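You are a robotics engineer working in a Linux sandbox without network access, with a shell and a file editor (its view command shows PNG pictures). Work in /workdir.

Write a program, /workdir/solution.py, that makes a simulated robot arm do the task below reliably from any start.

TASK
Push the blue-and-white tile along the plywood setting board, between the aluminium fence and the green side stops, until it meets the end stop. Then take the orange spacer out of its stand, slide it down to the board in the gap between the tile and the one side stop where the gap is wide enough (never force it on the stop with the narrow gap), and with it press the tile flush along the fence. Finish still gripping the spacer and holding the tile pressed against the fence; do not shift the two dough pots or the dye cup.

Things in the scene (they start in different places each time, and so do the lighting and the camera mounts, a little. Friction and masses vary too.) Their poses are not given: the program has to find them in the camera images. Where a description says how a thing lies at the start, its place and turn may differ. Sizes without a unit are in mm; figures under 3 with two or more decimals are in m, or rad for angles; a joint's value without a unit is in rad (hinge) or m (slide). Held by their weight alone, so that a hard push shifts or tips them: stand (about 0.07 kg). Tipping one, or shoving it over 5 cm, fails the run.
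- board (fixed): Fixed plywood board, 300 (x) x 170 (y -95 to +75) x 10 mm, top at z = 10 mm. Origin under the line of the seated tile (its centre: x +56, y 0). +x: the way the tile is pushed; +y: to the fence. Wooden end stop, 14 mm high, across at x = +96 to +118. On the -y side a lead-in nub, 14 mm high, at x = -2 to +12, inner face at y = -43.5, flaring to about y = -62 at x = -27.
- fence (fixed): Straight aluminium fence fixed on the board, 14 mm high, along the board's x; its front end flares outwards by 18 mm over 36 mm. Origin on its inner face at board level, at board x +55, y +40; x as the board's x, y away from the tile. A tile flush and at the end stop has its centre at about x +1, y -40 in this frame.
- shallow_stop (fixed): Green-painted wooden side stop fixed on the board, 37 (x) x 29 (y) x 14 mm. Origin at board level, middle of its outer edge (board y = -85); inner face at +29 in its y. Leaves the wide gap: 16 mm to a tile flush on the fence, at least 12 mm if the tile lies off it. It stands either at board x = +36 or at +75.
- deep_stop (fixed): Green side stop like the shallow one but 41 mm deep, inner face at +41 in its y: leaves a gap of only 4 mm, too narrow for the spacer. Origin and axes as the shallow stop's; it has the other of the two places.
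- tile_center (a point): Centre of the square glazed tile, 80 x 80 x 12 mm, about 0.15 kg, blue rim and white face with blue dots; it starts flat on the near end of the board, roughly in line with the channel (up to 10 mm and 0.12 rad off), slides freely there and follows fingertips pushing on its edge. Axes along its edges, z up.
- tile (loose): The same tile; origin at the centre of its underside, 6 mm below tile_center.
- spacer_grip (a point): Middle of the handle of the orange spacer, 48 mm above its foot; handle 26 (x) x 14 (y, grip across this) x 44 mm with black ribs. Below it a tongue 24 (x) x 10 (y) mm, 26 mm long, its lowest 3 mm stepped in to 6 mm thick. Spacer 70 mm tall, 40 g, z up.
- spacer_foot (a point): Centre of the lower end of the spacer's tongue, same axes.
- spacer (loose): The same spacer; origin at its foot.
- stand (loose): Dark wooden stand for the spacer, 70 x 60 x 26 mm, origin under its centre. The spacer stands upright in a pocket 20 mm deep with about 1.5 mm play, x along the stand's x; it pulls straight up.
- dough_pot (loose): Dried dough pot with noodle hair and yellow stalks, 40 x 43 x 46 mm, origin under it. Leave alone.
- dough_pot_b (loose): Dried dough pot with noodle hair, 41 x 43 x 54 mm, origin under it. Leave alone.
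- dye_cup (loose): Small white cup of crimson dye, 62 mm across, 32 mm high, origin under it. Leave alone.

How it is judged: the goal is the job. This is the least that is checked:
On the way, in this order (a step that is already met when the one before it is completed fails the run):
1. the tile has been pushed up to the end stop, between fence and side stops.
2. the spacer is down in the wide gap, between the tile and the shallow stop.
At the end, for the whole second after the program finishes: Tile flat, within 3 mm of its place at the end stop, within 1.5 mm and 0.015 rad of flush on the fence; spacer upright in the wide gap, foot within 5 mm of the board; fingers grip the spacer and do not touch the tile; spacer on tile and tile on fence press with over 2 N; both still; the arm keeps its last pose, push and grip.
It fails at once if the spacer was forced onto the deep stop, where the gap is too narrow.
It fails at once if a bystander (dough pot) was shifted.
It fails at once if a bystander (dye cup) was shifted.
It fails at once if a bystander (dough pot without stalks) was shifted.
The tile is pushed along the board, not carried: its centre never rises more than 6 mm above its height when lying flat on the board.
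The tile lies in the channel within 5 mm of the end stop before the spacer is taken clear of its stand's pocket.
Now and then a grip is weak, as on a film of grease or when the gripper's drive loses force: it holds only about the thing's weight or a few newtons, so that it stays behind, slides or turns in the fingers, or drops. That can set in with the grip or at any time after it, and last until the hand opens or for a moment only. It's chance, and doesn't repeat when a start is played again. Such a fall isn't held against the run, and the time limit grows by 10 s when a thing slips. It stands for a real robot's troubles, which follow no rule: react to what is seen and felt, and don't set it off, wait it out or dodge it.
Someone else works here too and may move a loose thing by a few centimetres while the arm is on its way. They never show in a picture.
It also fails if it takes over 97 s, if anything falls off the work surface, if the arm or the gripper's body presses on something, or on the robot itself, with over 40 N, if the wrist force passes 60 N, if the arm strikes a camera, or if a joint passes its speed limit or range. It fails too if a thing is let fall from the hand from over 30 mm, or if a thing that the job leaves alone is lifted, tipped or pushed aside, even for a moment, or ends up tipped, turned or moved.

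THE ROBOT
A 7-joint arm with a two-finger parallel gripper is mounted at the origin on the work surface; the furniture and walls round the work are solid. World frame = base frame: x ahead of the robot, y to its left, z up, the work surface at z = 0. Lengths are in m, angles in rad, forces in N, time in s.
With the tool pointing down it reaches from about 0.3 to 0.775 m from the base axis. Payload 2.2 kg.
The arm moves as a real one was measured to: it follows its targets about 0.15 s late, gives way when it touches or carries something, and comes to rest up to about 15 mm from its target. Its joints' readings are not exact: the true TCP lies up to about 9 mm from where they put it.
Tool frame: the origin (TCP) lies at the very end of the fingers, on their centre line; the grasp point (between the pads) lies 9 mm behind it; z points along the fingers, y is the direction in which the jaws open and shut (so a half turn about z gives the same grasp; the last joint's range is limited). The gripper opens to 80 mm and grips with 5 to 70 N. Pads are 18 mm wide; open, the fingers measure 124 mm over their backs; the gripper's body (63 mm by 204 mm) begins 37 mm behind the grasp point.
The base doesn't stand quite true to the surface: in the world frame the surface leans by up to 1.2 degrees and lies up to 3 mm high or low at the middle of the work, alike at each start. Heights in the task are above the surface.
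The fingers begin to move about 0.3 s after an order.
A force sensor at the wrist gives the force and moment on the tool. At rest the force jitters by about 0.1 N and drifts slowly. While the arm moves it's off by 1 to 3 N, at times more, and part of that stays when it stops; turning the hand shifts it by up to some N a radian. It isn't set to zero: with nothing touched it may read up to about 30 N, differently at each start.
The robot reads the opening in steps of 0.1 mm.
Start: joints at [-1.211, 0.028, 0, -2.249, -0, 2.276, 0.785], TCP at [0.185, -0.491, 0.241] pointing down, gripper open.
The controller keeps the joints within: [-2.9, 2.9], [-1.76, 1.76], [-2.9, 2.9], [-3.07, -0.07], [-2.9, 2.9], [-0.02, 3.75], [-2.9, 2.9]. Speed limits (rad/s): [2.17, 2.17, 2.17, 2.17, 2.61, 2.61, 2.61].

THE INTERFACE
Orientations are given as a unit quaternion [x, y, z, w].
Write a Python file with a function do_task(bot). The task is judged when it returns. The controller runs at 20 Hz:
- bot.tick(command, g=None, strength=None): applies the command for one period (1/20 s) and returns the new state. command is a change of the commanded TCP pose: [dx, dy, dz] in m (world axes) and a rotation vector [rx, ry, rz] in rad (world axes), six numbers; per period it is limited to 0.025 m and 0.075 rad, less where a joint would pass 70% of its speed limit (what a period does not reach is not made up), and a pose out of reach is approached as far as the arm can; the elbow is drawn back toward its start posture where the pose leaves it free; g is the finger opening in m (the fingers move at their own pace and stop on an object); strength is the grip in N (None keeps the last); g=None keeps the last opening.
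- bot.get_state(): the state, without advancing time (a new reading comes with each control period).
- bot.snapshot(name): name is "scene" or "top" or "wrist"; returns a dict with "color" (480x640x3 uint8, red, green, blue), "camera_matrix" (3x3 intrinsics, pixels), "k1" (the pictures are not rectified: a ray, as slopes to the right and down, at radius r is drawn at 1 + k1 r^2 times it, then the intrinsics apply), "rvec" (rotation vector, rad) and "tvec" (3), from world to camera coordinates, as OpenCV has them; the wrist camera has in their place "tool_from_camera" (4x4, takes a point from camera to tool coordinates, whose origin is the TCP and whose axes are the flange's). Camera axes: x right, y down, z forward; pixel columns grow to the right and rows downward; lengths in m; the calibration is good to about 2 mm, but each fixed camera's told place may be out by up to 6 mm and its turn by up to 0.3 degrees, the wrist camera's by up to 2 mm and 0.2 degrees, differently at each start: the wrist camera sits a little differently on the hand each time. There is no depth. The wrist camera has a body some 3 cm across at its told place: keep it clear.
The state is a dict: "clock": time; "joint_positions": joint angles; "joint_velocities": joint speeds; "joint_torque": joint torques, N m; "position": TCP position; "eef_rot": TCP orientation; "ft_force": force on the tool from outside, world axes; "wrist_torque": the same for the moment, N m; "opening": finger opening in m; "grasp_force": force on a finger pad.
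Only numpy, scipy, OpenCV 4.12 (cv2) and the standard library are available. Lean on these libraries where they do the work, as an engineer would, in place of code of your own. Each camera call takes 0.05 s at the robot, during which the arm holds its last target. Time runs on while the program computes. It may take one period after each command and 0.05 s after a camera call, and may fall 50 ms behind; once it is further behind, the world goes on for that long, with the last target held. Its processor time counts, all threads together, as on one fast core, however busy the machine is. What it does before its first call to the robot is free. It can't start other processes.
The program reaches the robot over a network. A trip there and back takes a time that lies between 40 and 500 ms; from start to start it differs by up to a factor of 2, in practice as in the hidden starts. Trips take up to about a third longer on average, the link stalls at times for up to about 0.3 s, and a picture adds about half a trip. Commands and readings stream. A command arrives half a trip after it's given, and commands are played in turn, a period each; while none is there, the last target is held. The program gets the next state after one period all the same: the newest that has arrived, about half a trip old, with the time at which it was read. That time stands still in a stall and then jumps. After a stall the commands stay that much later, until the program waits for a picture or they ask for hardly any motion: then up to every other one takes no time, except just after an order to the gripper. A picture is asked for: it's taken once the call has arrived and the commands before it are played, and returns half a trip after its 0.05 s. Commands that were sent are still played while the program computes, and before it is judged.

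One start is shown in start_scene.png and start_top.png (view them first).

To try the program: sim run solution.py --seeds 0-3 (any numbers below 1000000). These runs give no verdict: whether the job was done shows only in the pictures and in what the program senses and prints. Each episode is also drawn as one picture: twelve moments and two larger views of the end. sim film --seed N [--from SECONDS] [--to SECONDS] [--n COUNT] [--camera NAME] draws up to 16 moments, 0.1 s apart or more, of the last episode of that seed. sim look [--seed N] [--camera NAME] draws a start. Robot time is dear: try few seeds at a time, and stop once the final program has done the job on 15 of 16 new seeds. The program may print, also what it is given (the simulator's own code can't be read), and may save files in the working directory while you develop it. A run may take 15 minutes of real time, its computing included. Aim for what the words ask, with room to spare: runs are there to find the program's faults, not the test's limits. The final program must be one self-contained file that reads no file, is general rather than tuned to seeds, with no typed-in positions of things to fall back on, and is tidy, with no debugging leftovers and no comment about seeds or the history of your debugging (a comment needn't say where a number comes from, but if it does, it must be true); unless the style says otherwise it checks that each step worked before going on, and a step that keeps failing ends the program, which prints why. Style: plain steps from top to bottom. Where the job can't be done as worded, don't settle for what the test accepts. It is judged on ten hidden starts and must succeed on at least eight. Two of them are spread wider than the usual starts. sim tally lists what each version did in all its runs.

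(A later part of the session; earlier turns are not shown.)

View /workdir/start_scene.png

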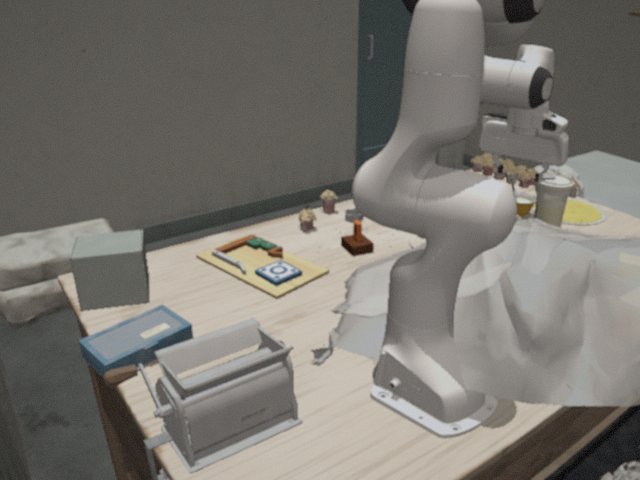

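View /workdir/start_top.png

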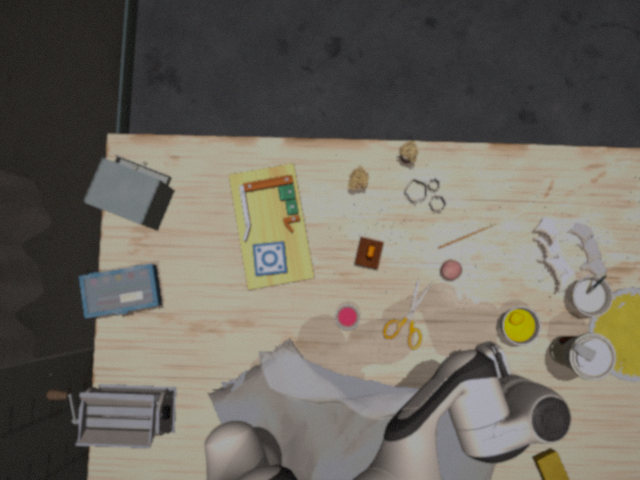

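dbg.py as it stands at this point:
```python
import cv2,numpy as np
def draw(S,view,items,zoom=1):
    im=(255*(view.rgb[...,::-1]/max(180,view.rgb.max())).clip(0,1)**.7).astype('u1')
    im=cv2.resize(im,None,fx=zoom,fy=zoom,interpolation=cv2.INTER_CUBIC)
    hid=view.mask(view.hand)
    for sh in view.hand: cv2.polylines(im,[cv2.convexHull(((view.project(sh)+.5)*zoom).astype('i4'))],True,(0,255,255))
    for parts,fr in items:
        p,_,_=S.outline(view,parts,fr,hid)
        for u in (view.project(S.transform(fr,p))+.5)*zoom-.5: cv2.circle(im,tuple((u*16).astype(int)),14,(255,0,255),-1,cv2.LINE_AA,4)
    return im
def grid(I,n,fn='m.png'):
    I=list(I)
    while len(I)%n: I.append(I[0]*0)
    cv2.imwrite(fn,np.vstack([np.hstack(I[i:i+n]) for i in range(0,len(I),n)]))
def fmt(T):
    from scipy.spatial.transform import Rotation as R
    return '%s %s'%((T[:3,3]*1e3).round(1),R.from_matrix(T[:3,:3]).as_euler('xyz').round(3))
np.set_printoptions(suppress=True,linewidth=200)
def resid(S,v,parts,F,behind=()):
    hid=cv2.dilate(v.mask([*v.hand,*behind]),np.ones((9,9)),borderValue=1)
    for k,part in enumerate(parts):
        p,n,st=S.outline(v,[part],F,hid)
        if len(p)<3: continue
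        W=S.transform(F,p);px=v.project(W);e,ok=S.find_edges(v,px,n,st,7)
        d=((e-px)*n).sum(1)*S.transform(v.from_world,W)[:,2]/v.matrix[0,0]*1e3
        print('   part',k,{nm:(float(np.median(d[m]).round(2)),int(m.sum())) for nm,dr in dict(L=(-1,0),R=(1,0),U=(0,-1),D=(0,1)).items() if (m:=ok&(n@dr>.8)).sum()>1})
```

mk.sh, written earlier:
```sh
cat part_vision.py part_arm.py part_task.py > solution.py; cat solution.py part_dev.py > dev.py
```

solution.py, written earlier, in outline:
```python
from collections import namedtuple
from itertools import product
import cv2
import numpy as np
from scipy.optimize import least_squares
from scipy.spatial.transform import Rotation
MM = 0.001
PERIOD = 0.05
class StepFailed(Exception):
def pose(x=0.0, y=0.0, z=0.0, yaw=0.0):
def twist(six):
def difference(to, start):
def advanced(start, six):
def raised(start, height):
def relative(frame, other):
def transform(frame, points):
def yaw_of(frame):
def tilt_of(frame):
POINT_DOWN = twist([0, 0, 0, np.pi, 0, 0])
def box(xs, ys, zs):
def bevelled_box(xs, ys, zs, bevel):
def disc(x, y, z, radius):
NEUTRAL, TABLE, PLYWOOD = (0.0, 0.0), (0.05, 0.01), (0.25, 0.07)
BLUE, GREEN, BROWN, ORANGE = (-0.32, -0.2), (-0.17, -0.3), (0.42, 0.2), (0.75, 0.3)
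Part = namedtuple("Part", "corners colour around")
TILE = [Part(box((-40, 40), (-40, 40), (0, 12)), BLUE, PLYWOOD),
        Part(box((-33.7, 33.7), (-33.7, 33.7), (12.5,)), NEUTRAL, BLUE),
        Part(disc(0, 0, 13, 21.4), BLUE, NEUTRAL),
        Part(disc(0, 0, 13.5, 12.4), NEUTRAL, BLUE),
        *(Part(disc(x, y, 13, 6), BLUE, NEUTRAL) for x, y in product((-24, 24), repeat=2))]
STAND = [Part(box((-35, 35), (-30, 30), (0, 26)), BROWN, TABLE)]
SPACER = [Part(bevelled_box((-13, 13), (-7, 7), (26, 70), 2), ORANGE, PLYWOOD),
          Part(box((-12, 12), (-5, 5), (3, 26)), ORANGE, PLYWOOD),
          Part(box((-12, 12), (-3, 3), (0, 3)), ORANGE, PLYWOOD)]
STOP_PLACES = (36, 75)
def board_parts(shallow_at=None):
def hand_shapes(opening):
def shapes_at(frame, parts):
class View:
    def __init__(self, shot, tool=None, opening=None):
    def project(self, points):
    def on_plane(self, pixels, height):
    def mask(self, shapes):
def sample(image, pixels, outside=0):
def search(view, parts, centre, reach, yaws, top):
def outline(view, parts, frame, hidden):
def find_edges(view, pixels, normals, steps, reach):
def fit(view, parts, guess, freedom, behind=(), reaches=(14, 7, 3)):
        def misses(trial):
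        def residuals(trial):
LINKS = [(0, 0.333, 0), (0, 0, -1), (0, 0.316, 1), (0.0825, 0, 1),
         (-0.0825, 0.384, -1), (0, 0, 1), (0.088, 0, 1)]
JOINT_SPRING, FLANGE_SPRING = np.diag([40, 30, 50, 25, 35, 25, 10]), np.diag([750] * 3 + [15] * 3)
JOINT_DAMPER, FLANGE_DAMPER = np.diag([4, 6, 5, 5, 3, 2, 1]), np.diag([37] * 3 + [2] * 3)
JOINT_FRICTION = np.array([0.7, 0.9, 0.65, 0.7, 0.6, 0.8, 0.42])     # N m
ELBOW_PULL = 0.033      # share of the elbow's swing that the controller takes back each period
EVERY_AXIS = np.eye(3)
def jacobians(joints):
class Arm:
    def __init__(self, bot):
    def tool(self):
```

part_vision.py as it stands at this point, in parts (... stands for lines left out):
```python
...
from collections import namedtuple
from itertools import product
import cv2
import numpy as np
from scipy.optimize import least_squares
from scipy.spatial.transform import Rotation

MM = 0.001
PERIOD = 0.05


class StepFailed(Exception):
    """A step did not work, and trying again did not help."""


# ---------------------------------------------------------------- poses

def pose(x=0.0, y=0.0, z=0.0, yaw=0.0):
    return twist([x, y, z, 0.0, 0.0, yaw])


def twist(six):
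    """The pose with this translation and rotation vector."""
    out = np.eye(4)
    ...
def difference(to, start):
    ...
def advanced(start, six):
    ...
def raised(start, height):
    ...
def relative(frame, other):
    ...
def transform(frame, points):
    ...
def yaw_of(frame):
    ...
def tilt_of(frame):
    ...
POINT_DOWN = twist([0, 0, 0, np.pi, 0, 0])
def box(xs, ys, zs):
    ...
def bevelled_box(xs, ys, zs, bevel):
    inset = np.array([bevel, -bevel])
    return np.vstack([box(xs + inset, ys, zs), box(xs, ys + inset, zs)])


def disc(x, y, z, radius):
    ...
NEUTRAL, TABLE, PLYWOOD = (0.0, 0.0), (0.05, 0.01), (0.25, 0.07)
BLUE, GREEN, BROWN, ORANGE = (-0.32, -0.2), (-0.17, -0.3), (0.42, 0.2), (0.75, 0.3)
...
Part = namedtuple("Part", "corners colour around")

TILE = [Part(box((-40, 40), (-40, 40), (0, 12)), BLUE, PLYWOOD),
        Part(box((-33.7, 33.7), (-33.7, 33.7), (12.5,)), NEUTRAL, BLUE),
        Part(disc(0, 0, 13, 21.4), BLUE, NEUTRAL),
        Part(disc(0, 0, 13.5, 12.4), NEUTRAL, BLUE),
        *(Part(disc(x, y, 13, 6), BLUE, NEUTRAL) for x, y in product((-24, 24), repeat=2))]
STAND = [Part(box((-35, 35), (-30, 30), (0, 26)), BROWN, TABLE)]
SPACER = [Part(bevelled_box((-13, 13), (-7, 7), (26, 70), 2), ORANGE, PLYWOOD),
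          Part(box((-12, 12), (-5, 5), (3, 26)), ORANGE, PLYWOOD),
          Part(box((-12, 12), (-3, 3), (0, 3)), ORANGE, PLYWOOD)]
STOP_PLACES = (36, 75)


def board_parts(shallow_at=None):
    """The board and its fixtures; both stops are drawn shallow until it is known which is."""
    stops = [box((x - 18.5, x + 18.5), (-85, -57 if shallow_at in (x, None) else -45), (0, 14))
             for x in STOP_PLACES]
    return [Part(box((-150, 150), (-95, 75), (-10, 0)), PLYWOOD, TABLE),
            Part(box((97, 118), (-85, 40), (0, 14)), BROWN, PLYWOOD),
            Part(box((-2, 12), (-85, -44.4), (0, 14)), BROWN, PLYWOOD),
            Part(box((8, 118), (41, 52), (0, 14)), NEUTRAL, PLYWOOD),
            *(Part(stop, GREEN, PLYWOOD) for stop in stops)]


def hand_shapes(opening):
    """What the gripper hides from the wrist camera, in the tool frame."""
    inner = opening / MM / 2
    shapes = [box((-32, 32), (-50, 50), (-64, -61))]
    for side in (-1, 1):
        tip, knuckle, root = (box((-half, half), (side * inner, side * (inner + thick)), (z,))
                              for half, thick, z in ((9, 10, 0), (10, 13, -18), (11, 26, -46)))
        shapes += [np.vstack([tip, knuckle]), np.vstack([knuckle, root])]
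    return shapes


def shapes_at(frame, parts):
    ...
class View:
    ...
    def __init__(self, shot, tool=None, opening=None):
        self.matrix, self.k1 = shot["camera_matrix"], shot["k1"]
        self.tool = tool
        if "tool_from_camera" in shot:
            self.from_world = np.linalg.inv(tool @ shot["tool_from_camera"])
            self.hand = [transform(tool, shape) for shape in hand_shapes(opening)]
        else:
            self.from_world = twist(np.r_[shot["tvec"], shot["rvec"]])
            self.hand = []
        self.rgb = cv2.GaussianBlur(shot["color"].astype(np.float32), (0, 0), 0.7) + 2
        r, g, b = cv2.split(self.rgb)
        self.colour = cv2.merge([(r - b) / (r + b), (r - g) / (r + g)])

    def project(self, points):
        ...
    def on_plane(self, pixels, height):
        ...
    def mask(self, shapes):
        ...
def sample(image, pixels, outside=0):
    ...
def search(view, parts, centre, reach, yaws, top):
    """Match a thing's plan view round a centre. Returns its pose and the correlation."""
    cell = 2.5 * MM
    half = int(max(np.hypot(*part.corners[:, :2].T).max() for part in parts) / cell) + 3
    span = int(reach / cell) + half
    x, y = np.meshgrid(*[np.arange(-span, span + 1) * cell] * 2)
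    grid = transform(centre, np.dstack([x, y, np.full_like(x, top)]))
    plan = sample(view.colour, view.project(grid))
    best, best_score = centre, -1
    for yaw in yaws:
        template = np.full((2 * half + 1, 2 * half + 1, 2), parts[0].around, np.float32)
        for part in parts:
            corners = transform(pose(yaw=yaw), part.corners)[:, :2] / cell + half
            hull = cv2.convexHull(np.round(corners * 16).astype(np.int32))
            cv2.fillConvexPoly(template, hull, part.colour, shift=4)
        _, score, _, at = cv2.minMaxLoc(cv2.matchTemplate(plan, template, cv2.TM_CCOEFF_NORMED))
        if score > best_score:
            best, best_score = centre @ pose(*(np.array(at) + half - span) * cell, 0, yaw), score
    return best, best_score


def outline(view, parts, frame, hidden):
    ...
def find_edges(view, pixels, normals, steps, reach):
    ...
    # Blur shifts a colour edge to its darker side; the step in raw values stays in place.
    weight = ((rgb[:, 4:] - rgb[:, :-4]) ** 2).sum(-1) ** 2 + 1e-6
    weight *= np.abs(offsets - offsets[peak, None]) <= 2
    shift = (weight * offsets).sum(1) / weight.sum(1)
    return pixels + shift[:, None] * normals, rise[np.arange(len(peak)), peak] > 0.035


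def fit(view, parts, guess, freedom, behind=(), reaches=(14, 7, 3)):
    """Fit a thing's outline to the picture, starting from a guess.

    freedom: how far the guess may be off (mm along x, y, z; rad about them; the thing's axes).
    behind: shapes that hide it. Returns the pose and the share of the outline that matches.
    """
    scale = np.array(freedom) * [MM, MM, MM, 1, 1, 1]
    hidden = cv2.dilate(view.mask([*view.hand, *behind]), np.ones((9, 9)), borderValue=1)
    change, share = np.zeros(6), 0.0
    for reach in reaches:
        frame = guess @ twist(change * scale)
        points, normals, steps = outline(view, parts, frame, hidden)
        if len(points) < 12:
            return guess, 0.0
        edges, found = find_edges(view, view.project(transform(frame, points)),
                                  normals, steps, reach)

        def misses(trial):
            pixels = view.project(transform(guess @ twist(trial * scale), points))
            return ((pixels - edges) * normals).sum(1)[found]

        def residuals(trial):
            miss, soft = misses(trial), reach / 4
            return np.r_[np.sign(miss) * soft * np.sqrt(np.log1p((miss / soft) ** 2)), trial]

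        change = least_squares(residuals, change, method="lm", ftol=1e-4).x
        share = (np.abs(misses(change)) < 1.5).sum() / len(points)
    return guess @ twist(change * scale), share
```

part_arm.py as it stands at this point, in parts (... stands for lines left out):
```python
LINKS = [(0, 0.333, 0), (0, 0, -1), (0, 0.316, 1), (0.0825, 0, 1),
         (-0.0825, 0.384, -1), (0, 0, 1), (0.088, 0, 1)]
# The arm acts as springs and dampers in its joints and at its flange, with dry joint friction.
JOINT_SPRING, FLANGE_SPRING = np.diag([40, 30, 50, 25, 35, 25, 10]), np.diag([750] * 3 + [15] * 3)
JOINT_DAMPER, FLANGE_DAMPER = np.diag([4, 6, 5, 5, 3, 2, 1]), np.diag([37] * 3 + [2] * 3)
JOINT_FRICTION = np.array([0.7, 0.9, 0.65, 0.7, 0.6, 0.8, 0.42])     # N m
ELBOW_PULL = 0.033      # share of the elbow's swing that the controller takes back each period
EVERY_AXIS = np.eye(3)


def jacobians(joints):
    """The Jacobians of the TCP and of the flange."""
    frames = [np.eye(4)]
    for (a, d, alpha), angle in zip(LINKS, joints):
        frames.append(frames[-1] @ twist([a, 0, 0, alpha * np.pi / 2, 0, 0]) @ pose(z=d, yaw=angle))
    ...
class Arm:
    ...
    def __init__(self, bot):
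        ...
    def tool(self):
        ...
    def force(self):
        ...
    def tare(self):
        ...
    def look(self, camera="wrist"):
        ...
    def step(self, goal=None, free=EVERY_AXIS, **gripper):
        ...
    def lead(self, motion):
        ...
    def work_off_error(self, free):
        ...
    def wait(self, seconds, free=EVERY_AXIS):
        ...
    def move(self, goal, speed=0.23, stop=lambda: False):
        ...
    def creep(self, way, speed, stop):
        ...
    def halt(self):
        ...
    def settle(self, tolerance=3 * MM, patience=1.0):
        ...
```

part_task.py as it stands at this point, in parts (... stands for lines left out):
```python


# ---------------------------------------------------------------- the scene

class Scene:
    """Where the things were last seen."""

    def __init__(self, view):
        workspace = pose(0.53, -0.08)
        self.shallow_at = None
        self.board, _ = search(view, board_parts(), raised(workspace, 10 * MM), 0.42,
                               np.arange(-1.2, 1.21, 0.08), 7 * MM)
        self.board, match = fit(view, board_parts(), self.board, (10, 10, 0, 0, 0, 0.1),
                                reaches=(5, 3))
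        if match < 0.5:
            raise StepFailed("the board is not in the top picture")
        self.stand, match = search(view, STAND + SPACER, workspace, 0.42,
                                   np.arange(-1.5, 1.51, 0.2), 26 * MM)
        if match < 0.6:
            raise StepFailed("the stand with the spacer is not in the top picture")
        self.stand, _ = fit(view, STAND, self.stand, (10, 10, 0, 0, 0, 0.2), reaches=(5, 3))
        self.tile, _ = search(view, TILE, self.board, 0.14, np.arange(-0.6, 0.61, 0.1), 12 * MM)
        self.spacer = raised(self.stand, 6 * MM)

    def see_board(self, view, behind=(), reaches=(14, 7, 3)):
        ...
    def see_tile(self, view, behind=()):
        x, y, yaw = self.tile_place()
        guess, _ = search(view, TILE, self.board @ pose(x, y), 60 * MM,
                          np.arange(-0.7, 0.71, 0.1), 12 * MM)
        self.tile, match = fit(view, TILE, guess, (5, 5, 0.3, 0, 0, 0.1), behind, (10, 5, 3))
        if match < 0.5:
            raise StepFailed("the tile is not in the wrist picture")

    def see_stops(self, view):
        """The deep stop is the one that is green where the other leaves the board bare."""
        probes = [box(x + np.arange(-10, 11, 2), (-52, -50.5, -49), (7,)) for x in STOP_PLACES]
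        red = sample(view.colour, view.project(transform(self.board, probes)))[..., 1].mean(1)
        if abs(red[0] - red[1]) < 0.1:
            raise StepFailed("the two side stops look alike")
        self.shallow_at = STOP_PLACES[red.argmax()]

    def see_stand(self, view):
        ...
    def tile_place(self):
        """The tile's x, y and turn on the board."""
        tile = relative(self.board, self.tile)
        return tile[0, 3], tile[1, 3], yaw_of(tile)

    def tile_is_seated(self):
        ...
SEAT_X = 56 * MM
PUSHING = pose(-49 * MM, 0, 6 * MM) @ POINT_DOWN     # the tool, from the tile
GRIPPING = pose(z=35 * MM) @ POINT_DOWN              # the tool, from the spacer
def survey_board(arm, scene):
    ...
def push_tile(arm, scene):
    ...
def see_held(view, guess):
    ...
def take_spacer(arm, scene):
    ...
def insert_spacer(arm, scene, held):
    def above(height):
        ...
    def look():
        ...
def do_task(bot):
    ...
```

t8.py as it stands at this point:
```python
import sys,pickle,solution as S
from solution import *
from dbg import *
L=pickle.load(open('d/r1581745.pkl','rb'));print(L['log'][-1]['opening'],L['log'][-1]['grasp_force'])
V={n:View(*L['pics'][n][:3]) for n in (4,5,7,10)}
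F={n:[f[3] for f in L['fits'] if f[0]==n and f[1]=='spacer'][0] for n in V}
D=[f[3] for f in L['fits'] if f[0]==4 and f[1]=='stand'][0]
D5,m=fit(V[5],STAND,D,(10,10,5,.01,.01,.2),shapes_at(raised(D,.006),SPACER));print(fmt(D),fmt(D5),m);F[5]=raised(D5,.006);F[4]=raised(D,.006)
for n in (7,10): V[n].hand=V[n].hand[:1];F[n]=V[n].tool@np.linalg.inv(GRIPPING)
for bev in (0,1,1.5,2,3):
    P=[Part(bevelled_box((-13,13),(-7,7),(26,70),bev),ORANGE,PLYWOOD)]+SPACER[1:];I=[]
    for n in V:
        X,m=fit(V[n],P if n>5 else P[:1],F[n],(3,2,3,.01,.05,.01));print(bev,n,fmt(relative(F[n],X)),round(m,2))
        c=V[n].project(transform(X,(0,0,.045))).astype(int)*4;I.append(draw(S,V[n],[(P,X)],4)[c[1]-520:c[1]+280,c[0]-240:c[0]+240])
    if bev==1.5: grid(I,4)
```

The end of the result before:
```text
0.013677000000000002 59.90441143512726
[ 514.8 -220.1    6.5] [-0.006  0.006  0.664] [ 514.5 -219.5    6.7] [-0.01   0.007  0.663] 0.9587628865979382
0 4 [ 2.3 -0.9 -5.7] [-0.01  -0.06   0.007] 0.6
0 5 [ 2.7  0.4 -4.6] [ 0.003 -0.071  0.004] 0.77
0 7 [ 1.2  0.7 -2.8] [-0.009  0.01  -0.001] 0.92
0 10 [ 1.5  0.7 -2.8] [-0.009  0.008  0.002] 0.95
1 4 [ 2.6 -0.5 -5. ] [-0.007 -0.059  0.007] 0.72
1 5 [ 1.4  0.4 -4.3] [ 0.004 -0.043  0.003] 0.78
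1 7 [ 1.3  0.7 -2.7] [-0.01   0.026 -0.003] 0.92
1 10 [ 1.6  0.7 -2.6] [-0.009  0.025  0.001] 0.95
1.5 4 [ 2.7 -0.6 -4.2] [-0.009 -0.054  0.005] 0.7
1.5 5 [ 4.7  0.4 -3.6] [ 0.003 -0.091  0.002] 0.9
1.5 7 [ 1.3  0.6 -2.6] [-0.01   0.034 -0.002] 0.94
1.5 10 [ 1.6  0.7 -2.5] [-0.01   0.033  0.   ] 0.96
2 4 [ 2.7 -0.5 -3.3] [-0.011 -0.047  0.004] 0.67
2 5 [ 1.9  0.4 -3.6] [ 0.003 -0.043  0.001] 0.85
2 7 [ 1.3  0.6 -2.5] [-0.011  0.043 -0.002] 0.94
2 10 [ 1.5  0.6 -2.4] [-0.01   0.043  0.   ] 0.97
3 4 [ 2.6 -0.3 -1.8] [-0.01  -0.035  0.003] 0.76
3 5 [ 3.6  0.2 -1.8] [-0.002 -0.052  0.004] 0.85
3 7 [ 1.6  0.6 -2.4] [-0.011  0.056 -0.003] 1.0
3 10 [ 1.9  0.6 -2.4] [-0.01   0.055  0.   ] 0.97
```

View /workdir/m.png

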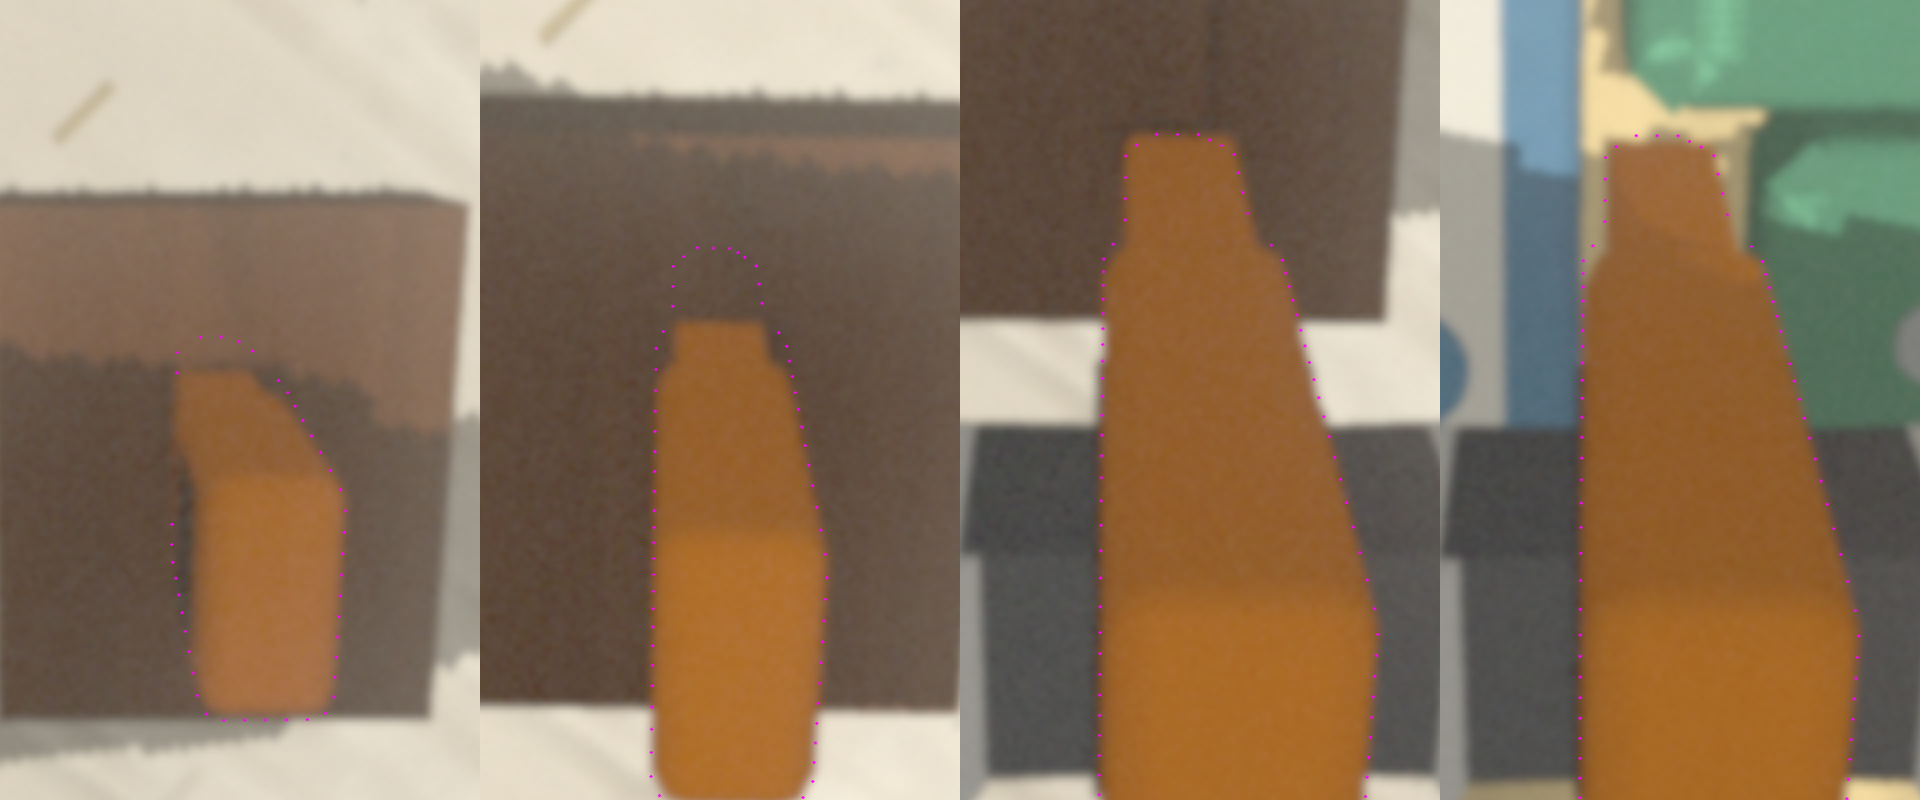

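```bash
cd /workdir; python3 - <<'E'
s=open('part_vision.py').read()
s=s.replace("    return np.vstack([box(xs + inset, ys, zs), box(xs, ys + inset, zs)])","    return np.vstack([box(xs, ys + inset, zs + inset), box(xs + inset, ys, zs + inset),\n                      box(xs + inset, ys + inset, zs)])").replace("(26, 70), 2)","(26, 70), 1.3)")
s=s.replace("box((8, 118), (41, 52)","box((8, 113), (41, 52)")
s=s.replace('''    """The board and its fixtures; both stops are drawn shallow until it is known which is."""''','''    """The board and its fixtures, whose inner faces show about 1 mm behind their nominal places.

    Both side stops are drawn shallow until it is known which one is.
    """''')
s=s.replace('''            corners = transform(pose(yaw=yaw), part.corners)[:, :2] / cell + half
''','''            pixels = view.project(transform(centre @ pose(yaw=yaw), part.corners))
            corners = transform(np.linalg.inv(centre), view.on_plane(pixels, centre[2, 3] + top))
            corners = corners[:, :2] / cell + half
''')
s=s.replace('''    """A step did not work, and trying again did not help."""
''','''    """A step did not work, and trying again did not help."""


class SpacerLost(Exception):
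    """The spacer is no longer in the fingers."""
''')
s=s.replace('''            self.hand = [transform(tool, shape) for shape in hand_shapes(opening)]''','''            self.hand = [transform(tool, shape) for shape in hand_shapes(opening)]''')
s=s.replace('''def hand_shapes(opening):
    """What the gripper hides from the wrist camera, in the tool frame."""''','''def hand_shapes(opening):
    """What the gripper hides from the wrist camera, in the tool frame: body, then fingers."""''')
s=s.replace("def fit(view, parts, guess, freedom, behind=(), reaches","def fit(view, parts, guess, freedom, behind, reaches").replace("view.mask([*view.hand, *behind])","view.mask(behind)")
s+='''

def best_of(fits):
    return max(fits, key=lambda result: result[1])


def orange_patch(view):
    """The largest patch of the spacer's colour, with the dark ribs filled in, or None."""
    warm, red = cv2.split(cv2.GaussianBlur(view.colour, (0, 0), 1))
    warm *= (red > 0.24 * warm) & (red < 0.55 * warm)
    strongest = cv2.erode(warm, np.ones((5, 5))).max()
    if strongest < 0.45:
        return None
    mask = cv2.morphologyEx(np.uint8(warm > 0.8 * strongest), cv2.MORPH_OPEN, np.ones((3, 3)))
    mask = cv2.morphologyEx(mask, cv2.MORPH_CLOSE, np.ones((11, 11)))
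    contours, _ = cv2.findContours(mask, cv2.RETR_EXTERNAL, cv2.CHAIN_APPROX_SIMPLE)
    return cv2.fillPoly(np.zeros_like(mask), [max(contours, key=cv2.contourArea)], 1)
'''
open('part_vision.py','w').write(s)
s=open('part_arm.py').read()
s+='''
    def set_fingers(self, opening):
        """Move the fingers and wait until they have arrived or stopped on something."""
        self.step(g=opening, strength=GRIP_FORCE)
        self.wait(self.lag + 0.3, NO_AXIS)
        for _ in range(8):
            before = self.state
            self.wait(0.15, NO_AXIS)
            fresh = self.state["clock"] > before["clock"] + 0.1
            still = abs(self.state["opening"] - before["opening"]) < 0.3 * MM
            arrived = abs(self.state["opening"] - opening) < 2 * MM
            if arrived or (fresh and still and opening == 0 and self.state["grasp_force"] > 0.1):
                return

    def bumped(self):
        return np.linalg.norm(self.force) > 6

    def touched_down(self):
        return self.force[2] > 3
'''
s=s.replace("EVERY_AXIS = np.eye(3)\n","EVERY_AXIS, NO_AXIS = np.eye(3), np.zeros((3, 3))\nGRIP_FORCE = 60\n")
open('part_arm.py','w').write(s)
E
cat > part_task.py <<'E'


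# ---------------------------------------------------------------- the scene

SEAT_X = 56 * MM                    # the seated tile's centre, along the board
CHANNEL_Y = -1.5 * MM               # the middle of the channel
HANDLE = pose(z=44 * MM)            # where the spacer is gripped, from its foot
GRASP = pose(z=-9 * MM) @ POINT_DOWN    # the tool, from its grasp point
PLANAR = (10, 10, 0, 0, 0, 0.2)


class Scene:
    """Where the things were last seen."""

    def __init__(self, top):
        workspace = pose(0.53, -0.08)
        self.shallow_at = None
        guess, _ = search(top, board_parts(), raised(workspace, 10 * MM), 0.42,
                          np.arange(-1.2, 1.21, 0.08), 7 * MM)
        self.board, match = fit(top, board_parts(), guess, PLANAR, [], (5, 3))
        if match < 0.5:
            raise StepFailed("the board is not in the top picture")
        guess, match = search(top, STAND + SPACER[:1], workspace, 0.42,
                              np.arange(-1.5, 1.51, 0.2), 26 * MM)
        if match < 0.6:
            raise StepFailed("the stand with the spacer is not in the top picture")
        self.stand, _ = fit(top, STAND, guess, PLANAR, [], (5, 3))
        self.tile, _ = search(top, TILE, self.board, 0.14, np.arange(-0.6, 0.61, 0.1), 12 * MM)
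        self.spacer = raised(self.stand, 6 * MM)
        self.spacer_in_stand = True
        self.held = None            # the spacer's pose in the tool frame while it is gripped

    def see_board(self, view):
        """Update the board and the tile on it."""
        behind = view.hand + shapes_at(self.spacer, SPACER)
        x, y, _ = self.tile_place()
        tile, _ = search(view, TILE, self.board @ pose(x, y), 0.1,
                         np.arange(-0.7, 0.71, 0.1), 12 * MM)
        self.board, match = fit(view, board_parts(self.shallow_at), self.board,
                                (8, 8, 5, 0.005, 0.005, 0.03),
                                behind + shapes_at(tile, TILE[:1]), (28, 14, 7, 3))
        if match < 0.4:
            raise StepFailed("the board is not in the wrist picture")
        self.tile = tile
        x, y, yaw = self.tile_place()
        self.tile, match = fit(view, TILE, self.board @ pose(x, y, 0, yaw),
                               (10, 10, 0.3, 0, 0, 0.1), behind, (14, 7, 3))
        if match < 0.5:
            raise StepFailed("the tile is not in the wrist picture")

    def see_stops(self, view):
        """The deep stop is the one that is green where the other leaves the board bare."""
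        probes = [box(x + np.arange(-10, 11, 2), (-52, -50.5, -49), (7,)) for x in STOP_PLACES]
        red = sample(view.colour, view.project(transform(self.board, probes)))[..., 1].mean(1)
        if abs(red[0] - red[1]) < 0.06:
            raise StepFailed("the two side stops look alike")
        self.shallow_at = STOP_PLACES[red.argmax()]

    def see_stand(self, view):
        """Update the stand and the spacer in it. Returns whether the spacer is there."""
        found, _ = search(view, STAND + SPACER[:1], self.stand, 80 * MM,
                          np.arange(-1.5, 1.51, 0.15), 26 * MM)
        self.stand, match = best_of(
            fit(view, STAND, guess, (20, 20, 8, 0.01, 0.01, 0.2),
                view.hand + shapes_at(raised(guess, 6 * MM), SPACER), (24, 12, 6, 3))
            for guess in (self.stand, found, found @ pose(yaw=np.pi / 2)))
        if match < 0.5:
            return False
        self.spacer, match = fit(view, SPACER[:1], self.stand @ pose(z=6 * MM),
                                 (0.5, 0.5, 0.1, 0.04, 0.02, 0.03), view.hand)
        return match > 0.35

    def see_loose_spacer(self, view):
        """Find the spacer standing or lying anywhere. Returns whether it was found."""
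        patch = orange_patch(view)
        if patch is None:
            return False
        visible = 1 - view.mask(view.hand)

        def scored(frame):
            drawn = view.mask(shapes_at(frame, SPACER)) & visible
            return frame, cv2.countNonZero(drawn & patch) / cv2.countNonZero(drawn | patch)

        middle = cv2.findNonZero(patch).mean(0)
        upright, on_edge = pose(), twist([0, 0, 0, 0, np.pi / 2, 0])
        flat = on_edge @ pose(yaw=np.pi / 2)
        fits = []
        for rest, height, turns in ((upright, 40, 1), (on_edge, 13, 2), (flat, 7, 2)):
            centre = view.on_plane(middle, self.board[2, 3] + height * MM)[0]
            for half_turn in range(turns):
                guess, _ = best_of(scored(pose(*centre, yaw) @ rest @ pose(z=-39 * MM))
                                   for yaw in np.pi * (half_turn + np.arange(12) / 12))
                fits.append(scored(fit(view, SPACER, guess, (15, 15, 15, 0.1, 0.1, 0.1),
                                       view.hand)[0]))
        spacer, overlap = best_of(fits)
        if overlap > 0.6:
            self.spacer = spacer
        return overlap > 0.6

    def see_held_spacer(self, view):
        """Update the spacer's pose in the fingers. Returns whether it was made out."""
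        def fitted(slide, turn):
            guess = (view.tool @ self.held @ HANDLE @ twist([0, 0, 0, 0, turn, 0])
                     @ pose(z=slide * MM) @ np.linalg.inv(HANDLE))
            return fit(view, SPACER, guess, (5, 2, 5, 0.005, 0.05, 0.005), view.hand[:1])

        spacer, match = fitted(0, 0)
        if match < 0.75:
            spacer, match = best_of(fitted(slide, turn) for slide, turn
                                    in product((0, -12, -24, 12), (0, -0.25, 0.25, -0.5, 0.5)))
        if match > 0.45:
            self.spacer, self.held = spacer, relative(view.tool, spacer)
        return match > 0.45

    def tile_place(self):
        """The tile's x, y and turn on the board."""
        tile = relative(self.board, self.tile)
        return tile[0, 3], tile[1, 3], yaw_of(tile)

    def tile_is_seated(self):
        x, y, _ = self.tile_place()
        return abs(x - SEAT_X) < 2 * MM and abs(y - CHANNEL_Y) < 4 * MM

    def gap(self):
        """The middle of the wide gap, on the board."""
        tile_edge, stop_face = self.tile_place()[1] - 40 * MM, -56 * MM
        return self.board @ pose(self.shallow_at * MM, (tile_edge + stop_face) / 2)

    def has_slipped(self):
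        """Whether the spacer sits otherwise in the fingers than it was meant to."""
        shift = GRASP @ self.held @ HANDLE
        return np.linalg.norm(shift[:3, 3]) > 7 * MM or tilt_of(shift) > 0.12


def facing(frame):
    """The level pose of a frame, or its half turn if that suits the last joint better."""
    middle = np.arctan2(frame[1, 3], frame[0, 3]) + 0.4
    return pose(*frame[:3, 3], middle + (yaw_of(frame) - middle + np.pi / 2) % np.pi - np.pi / 2)


# ---------------------------------------------------------------- step 1: the board

def look_at_board(arm, scene):
    arm.move(scene.board @ pose(-10 * MM, 0, 160 * MM) @ POINT_DOWN)
    arm.settle(10 * MM)
    view = arm.look()
    scene.see_board(view)
    return view


def survey_board(arm, scene):
    """Find the wide gap, and correct the hand's reported turn by the top camera."""
    yaw_from_top = yaw_of(scene.board)
    view = look_at_board(arm, scene)
    scene.see_stops(view)
    arm.yaw_error = yaw_of(scene.board) - yaw_from_top
    correction = arm.tool @ np.linalg.inv(view.tool)
    scene.board, scene.tile = correction @ scene.board, correction @ scene.tile


# ---------------------------------------------------------------- step 2: the tile

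def push_tile_sideways(arm, scene):
    """Bring a tile that lies too far aside in line with the channel."""
    x, y, yaw = scene.tile_place()
    pusher = pose(0, np.sign(y) * 49 * MM, 6 * MM, np.pi / 2) @ POINT_DOWN
    clear = pose(0, np.sign(y) * 12 * MM) @ pusher
    arm.move(raised(scene.tile @ clear, 80 * MM))
    arm.move(raised(scene.tile @ clear, 25 * MM))
    arm.settle()
    arm.tare()
    if arm.move(scene.tile @ clear, 0.03, arm.bumped):
        scene.tile = scene.board @ pose(x, CHANNEL_Y, 0, yaw)
        if arm.move(scene.tile @ pusher, 0.025, arm.bumped):
            arm.move(scene.tile @ clear)
    arm.move(raised(arm.goal, 80 * MM))


def push_tile_along(arm, scene):
    """With both fingertips on its rear edge, steer the tile into the channel and to the stop."""
    pusher = pose(-49 * MM, 0, 6 * MM) @ POINT_DOWN
    clear = pose(-10 * MM) @ pusher
    arm.move(raised(scene.tile @ clear, 35 * MM))
    arm.settle()
    expected = scene.tile
    scene.see_board(arm.look())
    if np.linalg.norm(difference(scene.tile, expected)[:3]) > 12 * MM:
        return
    arm.tare()
    unhindered = arm.move(scene.tile @ clear, 0.03, arm.bumped)
    arm.settle(1.5 * MM)
    legs = [(scene.tile, 0.02)]
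    if scene.tile_place()[0] < -45 * MM:
        legs.append((scene.board @ pose(-38 * MM, CHANNEL_Y), 0.025))
    # Drifting towards the fence on the way leaves the gap as wide as it can be.
    legs.append((scene.board @ pose(SEAT_X - 6 * MM, 4.5 * MM), 0.04))
    if unhindered and all(arm.move(place @ pusher, speed, arm.bumped) for place, speed in legs):
        arm.creep(20 * MM * scene.board[:3, 0], 0.01, arm.bumped)
    scene.tile = arm.tool @ np.linalg.inv(pusher)
    arm.move(raised(arm.goal @ pose(-10 * MM), 3 * MM), 0.02)
    arm.move(raised(arm.goal, 25 * MM))


def seat_tile(arm, scene):
    for _ in range(5):
        arm.step(g=30 * MM, strength=GRIP_FORCE)
        if abs(scene.tile_place()[1] - CHANNEL_Y) > 17 * MM:
            push_tile_sideways(arm, scene)
        else:
            push_tile_along(arm, scene)
        arm.step(g=80 * MM)
        look_at_board(arm, scene)
        if scene.tile_is_seated():
            return
    raise StepFailed("the tile does not reach the end stop")


# ---------------------------------------------------------------- step 3: taking the spacer

def look_at_grip(arm, scene):
    view = arm.look()
    if not 8 * MM < arm.state["opening"] < 20 * MM or not scene.see_held_spacer(view):
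        raise SpacerLost
    return view


def grip_spacer(arm, scene, handle):
    """Bring the open fingers round the handle and close them."""
    arm.tare()
    arm.move(handle @ GRASP, 0.04, arm.bumped)
    arm.settle(1.2 * MM)
    arm.set_fingers(0)
    scene.held = np.linalg.inv(HANDLE @ GRASP)


def hover_over_spacer(arm, scene):
    """Come down over the upright spacer, looking again until it is where it was expected."""
    for height in (85, 48, 48, 48):
        handle = facing(scene.spacer @ HANDLE)
        arm.move(handle @ pose(-6 * MM, 0, height * MM) @ GRASP)
        arm.settle(5 * MM)
        view = arm.look()
        scene.spacer_in_stand = scene.spacer_in_stand and scene.see_stand(view)
        if not (scene.spacer_in_stand or scene.see_loose_spacer(view)) or tilt_of(scene.spacer) > 0.7:
            raise SpacerLost
        if height < 50 and np.linalg.norm(difference(scene.spacer @ HANDLE, handle)[:2]) < 6 * MM:
            return
    raise StepFailed("the spacer does not stay in one place")


def take_spacer(arm, scene):
    arm.step(g=44 * MM)
    hover_over_spacer(arm, scene)
    handle = facing(scene.spacer @ HANDLE)
    if handle[:3, 0] @ arm.goal[:3, 0] < 0:
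        handle = handle @ pose(yaw=np.pi)
    for _ in range(3):
        grip_spacer(arm, scene, handle)
        arm.move(raised(handle @ GRASP, 14 * MM), 0.025)
        arm.wait(0.1)
        look_at_grip(arm, scene)
        if not scene.has_slipped():
            arm.move(raised(arm.goal, 45 * MM), 0.05)
            scene.spacer_in_stand = False
            return
        print("The spacer did not come along as gripped: gripping again.")
        arm.move(handle @ GRASP, 0.025, arm.bumped)
        arm.set_fingers(34 * MM)
    raise SpacerLost


# ---------------------------------------------------------------- step 4: into the gap

def look_at_gap(arm, scene):
    """Returns the spacer's pose as seen from the middle of the wide gap."""
    scene.see_board(look_at_grip(arm, scene))
    return relative(scene.gap(), scene.spacer)


def push_tile_home(arm, scene):
    """Push a tile that has been moved off the end stop back with the spacer."""
    pusher = pose(-62 * MM, 0, 5 * MM) @ np.linalg.inv(scene.held)
    arm.move(raised(scene.tile @ pusher, 20 * MM))
    arm.settle()
    arm.tare()
    if arm.move(scene.tile @ pusher, 0.025, arm.bumped):
        if arm.move(scene.board @ pose(SEAT_X + 5 * MM) @ pusher, 0.025, arm.bumped):
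            arm.creep(15 * MM * scene.board[:3, 0], 0.008, lambda: np.linalg.norm(arm.force) > 3)
    arm.move(pose(*-6 * MM * scene.board[:3, 0]) @ arm.goal)
    arm.move(raised(arm.goal, 20 * MM))


def insert_spacer(arm, scene):
    def over_gap(height):
        return scene.gap() @ pose(z=height) @ np.linalg.inv(scene.held)

    arm.move(over_gap(55 * MM), 0.18)
    for _ in range(8):
        if arm.state["opening"] < 8 * MM:
            raise SpacerLost
        arm.move(over_gap(23 * MM), 0.04, arm.bumped)
        arm.settle(1.2 * MM)
        foot = look_at_gap(arm, scene)[:3, 3]
        if not scene.tile_is_seated():
            push_tile_home(arm, scene)
        elif abs(foot[0]) < 3 * MM and abs(foot[1]) < 1.1 * MM:
            arm.tare()
            arm.creep(-(foot[2] + 6 * MM) * scene.board[:3, 2], 0.012, arm.touched_down)
            arm.wait(0.2, NO_AXIS)
            if look_at_gap(arm, scene)[2, 3] < 3 * MM:
                return
    raise StepFailed("the spacer does not go down into the wide gap")


# ---------------------------------------------------------------- step 5: pressing

def press_tile(arm, scene):
    """Lean on the tile with 8 N while the spacer's foot rests lightly on the board."""
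    for attempt in range(3):
        if attempt or scene.has_slipped():
            print("The spacer is not held as it should be: gripping it again in the gap.")
            arm.set_fingers(28 * MM)
            grip_spacer(arm, scene, scene.gap() @ HANDLE)
        axes, relaxed = scene.board[:3, :3], arm.trim.copy()
        for _ in range(70):
            _, side, up = arm.force @ axes
            arm.trim[:3] += axes @ np.clip([0, 0.06 * (8 + side), 0.03 * (up - 1)], -0.5, 0.5) * MM
            arm.step(free=np.outer(axes[:, 0], axes[:, 0]))
            if abs(arm.state["opening"] - 14 * MM) > 2 * MM:
                break
        spacer = look_at_gap(arm, scene)
        arm.wait(0.2, NO_AXIS)
        _, y, yaw = scene.tile_place()
        flush = scene.tile_is_seated() and abs(y) < 1.2 * MM and abs(yaw) < 0.012
        down = spacer[2, 3] < 3.5 * MM and tilt_of(spacer) < 0.1
        pressed = arm.force @ axes[:, 1] < -5 and arm.state["grasp_force"] > GRIP_FORCE / 2
        if flush and down and pressed:
            return
        arm.trim = relaxed
        arm.wait(0.3, NO_AXIS)
    raise StepFailed(f"the press does not hold (tile flush: {flush}, spacer upright and down: "
                     f"{down}, push and grip firm: {pressed})")


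# ---------------------------------------------------------------- if the spacer falls

def find_spacer(arm, scene):
    """Look for the spacer along the way it was carried, then from close above it."""
    arm.set_fingers(60 * MM)
    arm.move(raised(arm.goal, 50 * MM))
    for share in (0.5, 0, 1):
        x, y = (1 - share) * scene.gap()[:2, 3] + share * scene.stand[:2, 3]
        arm.move(pose(x - 10 * MM, y, 0.22) @ POINT_DOWN)
        arm.settle(10 * MM)
        if scene.see_loose_spacer(arm.look()):
            x, y, z = (scene.spacer @ HANDLE)[:3, 3]
            arm.move(pose(x - 20 * MM, y, z + 90 * MM) @ POINT_DOWN)
            arm.settle(10 * MM)
            if scene.see_loose_spacer(arm.look()):
                return
    raise StepFailed("the spacer has left the fingers and is nowhere to be seen")


def stand_spacer_up(arm, scene):
    """Lay the spacer on the free end of the board, grip it at a slant and turn it upright."""
    to_top = scene.spacer[:3, 2]
    handle = facing(pose(*(scene.spacer @ HANDLE)[:3, 3], np.arctan2(to_top[1], to_top[0])))
    side = np.sign(handle[:3, 0] @ to_top)
    slant = 0.6

    def over_board(height, lean):
        spot = scene.board @ pose(-100 * MM, -15 * MM, height * MM, np.pi / 2)
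        return spot @ twist([0, 0, 0, 0, side * lean, 0]) @ GRASP

    def lower(depth):
        arm.settle()
        arm.tare()
        arm.creep(np.array([0, 0, -depth * MM]), 0.016, arm.touched_down)

    def still_held():
        if arm.state["opening"] < 8 * MM:
            raise SpacerLost

    arm.step(g=40 * MM)
    arm.move(raised(handle @ GRASP, 65 * MM))
    arm.move(raised(handle @ GRASP, 28 * MM), 0.05, arm.bumped)
    lower(25)
    arm.set_fingers(0)
    arm.move(raised(arm.goal, 60 * MM))
    still_held()
    arm.move(over_board(60, 0))
    arm.move(over_board(26, 0))
    still_held()
    lower(22)
    arm.set_fingers(arm.state["opening"] + 14 * MM)
    arm.move(over_board(18, slant))
    arm.move(over_board(15, slant))
    arm.set_fingers(0)
    arm.move(over_board(58, slant))
    still_held()
    arm.move(over_board(58, slant - np.pi / 2))
    lower(24)
    arm.set_fingers(60 * MM)
    scene.spacer = scene.board @ pose(-100 * MM, -15 * MM)
    arm.move(raised(arm.goal @ pose(z=-25 * MM), 50 * MM))


# ---------------------------------------------------------------- the job

def do_task(bot):
    cv2.setNumThreads(1)
    arm = Arm(bot)
    try:
        scene = Scene(arm.look("top"))
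        survey_board(arm, scene)
        seat_tile(arm, scene)
        for attempt in range(4):
            try:
                if attempt:
                    find_spacer(arm, scene)
                    if tilt_of(scene.spacer) > 0.7:
                        stand_spacer_up(arm, scene)
                take_spacer(arm, scene)
                insert_spacer(arm, scene)
                press_tile(arm, scene)
                print("Done: the spacer holds the tile against the fence.")
                return
            except SpacerLost:
                print("The spacer is not in the fingers: looking for it.")
        raise StepFailed("the spacer keeps getting away")
    except StepFailed as reason:
        print("Stopped:", reason)
E
cat >> part_dev.py <<'E'
def _wrap(name):
    f=globals()[name]
    def g(arm,scene,*a):
        try: return f(arm,scene,*a)
        finally:
            ex=''
            if name=='look_at_gap': ex='gap '+_fmt(relative(scene.gap(),scene.spacer))+' F %s'%(arm.force@scene.board[:3,:3]).round(1)
            if scene.held is not None: ex+=' held '+_fmt(GRASP@scene.held@HANDLE)+' g %.1f %.0f'%(arm.state['opening']*1e3,arm.state['grasp_force'])
            print('%.1f'%arm.state['clock'],name,'tile',(np.array(scene.tile_place())*1e3).round(1),ex)
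    globals()[name]=g
for _n in 'look_at_board take_spacer look_at_gap find_spacer stand_spacer_up'.split(): _wrap(_n)
E
sh mk.sh; cat > t9.py <<'E'
import sys,pickle,time,solution as S
from solution import *
from dbg import *
cv2.setNumThreads(1)
L=pickle.load(open('d/r1581745.pkl','rb'));V=[View(*p[:3]) for p in L['pics']]
s=Scene(V[0]);s.see_board(V[1]);s.see_stops(V[1]);s.see_board(V[2]);s.tile=s.board@pose(.056);s.see_board(V[3]);print(s.tile_place())
for n in (4,5):
    print(s.see_stand(V[n]),fmt(s.stand),fmt(relative(s.stand,s.spacer)));t=time.time();print(s.see_loose_spacer(V[n]),fmt(relative(s.stand,s.spacer)),time.time()-t)
s.held=np.linalg.inv(HANDLE@GRASP)
for n in range(6,12):
    print(s.see_held_spacer(V[n]),fmt(GRASP@s.held@HANDLE))
    if n>7: s.see_board(V[n]);print('   ',fmt(relative(s.gap(),s.spacer)))
E
python3 t9.py
```

```text
(np.float64(0.05585250458877511), np.float64(-0.0006399691010683054), np.float64(-0.0006964343837509521))
True [ 514.8 -220.1    6.5] [-0.006  0.006  0.664] [ 0.  -0.2  6. ] [-0.013  0.009  0.017]
True [-4.7 -4.9 -0.7] [-0.061  0.034  0.009] 0.10104131698608398
True [ 514.5 -219.5    6.7] [-0.009  0.008  0.663] [-0.2  0.1  6. ] [-0.002  0.018  0.002]
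True [-4.6 -0.2  3.5] [-0.004  0.062  0.004] 0.10263347625732422
True [ 2.3  1.1 -1.1] [-0.008  0.092 -0.001]
True [ 2.9  1.1 -1.5] [-0.01   0.025 -0.   ]
True [ 2.9  1.1 -1.3] [-0.011  0.028 -0.   ]
    [ 4.2 -0.7 26.1] [ 0.01  -0.019  0.008]
True [ 3.   1.1 -1.3] [-0.011  0.029  0.   ]
    [ 0.8 -0.2 20.8] [ 0.001 -0.017  0.004]
True [ 3.1  1.1 -1.4] [-0.01   0.023  0.001]
    [1.9 0.  0.2] [ 0.003 -0.025  0.004]
True [ 2.8  0.9 -1.4] [-0.016  0.023  0.   ]
    [ 1.4  2.3 -0.3] [-0.009 -0.027  0.011]
```

```bash
cd /workdir; sed -i 's/tilt_of(shift) > 0.12/tilt_of(shift) > 0.18/' part_task.py; sh mk.sh; time sim run dev.py --seeds 4-7
```

```text
seed 4: ran (26.86 s, 1.35 s of it while the program computed)
  peaks (forces smoothed over 0.04 s; joint_speed as a share of its limit): {'wrist_N': 8.39, 'joint_speed': 0.4}
  printed:
    4.0 look_at_board tile [-74.2  -6.3  47.4] 
    16.3 look_at_board tile [56.2 -0.8  0.9] 
    25.3 take_spacer tile [56.2 -0.8  0.9] 
    Stopped: the spacer does not stay in one place
    LOG r1611015 lag 0.36 yawerr 0.028
seed 5: ran (50.37 s, 1.61 s of it while the program computed)
  peaks (forces smoothed over 0.04 s; joint_speed as a share of its limit): {'wrist_N': 13.25, 'joint_speed': 0.44}
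  printed:
    4.8 look_at_board tile [-82.2   3.6  11.9] 
    19.6 look_at_board tile [56.2 -0.1 -1.4] 
    The spacer did not come along as gripped: gripping again.
    33.1 take_spacer tile [56.2 -0.1 -1.4]  held [-4.6 -1.3 -3.3] [ 0.001 -0.003  0.003] g 13.7 60
    36.8 look_at_gap tile [55.7 -0.2 -1.2] gap [ 2.4  1.2 23.6] [0.018 0.006 0.004] F [0.3 0.1 0.1] held [-4.9 -1.5 -3.4] [ 0.002 -0.002  0.006] g 13.7 60
    39.2 look_at_gap tile [55.7 -0.4 -1.6] gap [ 2.  -1.1 22. ] [-0.004 -0.004 -0.001] F [ 0.4 -0.1  0. ] held [-4.6 -1.4 -3.1] [ 0.002 -0.002  0.008] g 13.7 60
    40.8 look_at_gap tile [55.7 -0.4 -0.3] gap [ 0.9 -0.3 22.8] [-0.004 -0.002  0.002] F [ 0.2 -0.1  0.1] held [-4.5 -1.4 -2.9] [ 0.001 -0.001  0.009] g 13.7 60
    44.4 look_at_gap tile [55.7 -0.6 -3.6] gap [-0.3  0.1 -3.1] [-0.002  0.006  0.003] F [0.  0.2 0.2] held [-4.3 -1.4 -2.8] [0.002 0.005 0.011] g 13.7 60
    48.5 look_at_gap tile [55.6 -0.3 -1.6] gap [-0.4  1.9 -2.6] [-0.008  0.005  0.003] F [ 0.3 -8.   0.8] held [-4.2 -1.3 -2.4] [-0.003  0.004  0.01 ] g 13.7 60
    Done: the spacer holds the tile against the fence.
    LOG r1613405 lag 0.48 yawerr 0.021
seed 6: ran (40.48 s, 1.33 s of it while the program computed)
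  peaks (forces smoothed over 0.04 s; joint_speed as a share of its limit): {'wrist_N': 9.53, 'joint_speed': 0.42}
  printed:
    4.5 look_at_board tile [-87.2   7.1  29.1] 
    18.3 look_at_board tile [56.1 -0.2 -0.5] 
    28.1 take_spacer tile [56.1 -0.2 -0.5]  held [-2.7 -1.4 -2.9] [0.004 0.012 0.005] g 13.7 60
    31.4 look_at_gap tile [55.6 -0.3 -1. ] gap [ 2.6  0.2 23.5] [0.008 0.004 0.005] F [ 0.2  0.1 -0.7] held [-2.8 -1.5 -3.1] [0.005 0.012 0.009] g 13.7 60
    34.6 look_at_gap tile [55.7 -0.6 -2.5] gap [ 3.1  0.3 -2.9] [0.012 0.006 0.006] F [-0.4 -0.1  2.6] held [-2.8 -1.5 -3.1] [0.006 0.013 0.013] g 13.7 60
    38.7 look_at_gap tile [55.5 -0.3 -0.6] gap [ 3.3  2.  -2.5] [0.001 0.006 0.008] F [-0.6 -7.5  1.6] held [-2.6 -1.5 -2.8] [0.002 0.013 0.014] g 13.7 60
    Done: the spacer holds the tile against the fence.
    LOG r1612113 lag 0.34 yawerr 0.018
seed 7: ran (49.62 s, 1.73 s of it while the program computed)
  peaks (forces smoothed over 0.04 s; joint_speed as a share of its limit): {'wrist_N': 11.52, 'joint_speed': 0.36}
  printed:
    5.1 look_at_board tile [-76.7   2.6 -70.6] 
    20.8 look_at_board tile [56.  -0.   0.3] 
    The spacer did not come along as gripped: gripping again.
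    36.1 take_spacer tile [56.  -0.   0.3]  held [-2.6  0.2 -1.3] [-0.001  0.008  0.002] g 13.7 60
    39.6 look_at_gap tile [55.4 -0.1  0.1] gap [ 1.8  0.1 22.8] [0.019 0.008 0.004] F [ 0.2 -0.  -0.3] held [-2.7  0.1 -1.4] [-0.003  0.016  0.004] g 13.7 60
    43.4 look_at_gap tile [55.4 -0.3  1.6] gap [ 2.6 -2.1 -1.9] [ 0.014 -0.009  0.008] F [-1.5 -0.2  4.5] held [-2.6  0.1 -1.7] [-0.001 -0.002  0.005] g 13.7 60
    47.6 look_at_gap tile [55.3 -0.2  0.8] gap [ 1.8  2.  -0.7] [-0.005  0.01   0.018] F [-0.3 -7.7  1.8] held [-2.4  0.2 -0.9] [-0.008  0.018  0.004] g 13.7 60
    Done: the spacer holds the tile against the fence.
    LOG r1613396 lag 0.55 yawerr 0.022
seed 4 drawn, picture: /workdir/pics/film_8_4.png
seed 5 drawn, picture: /workdir/pics/film_8_5.png
seed 6 drawn, picture: /workdir/pics/film_8_6.png
seed 7 drawn, picture: /workdir/pics/film_8_7.png
4 run

real	1m9.158s
user	0m0.029s
sys	0m0.009s
```

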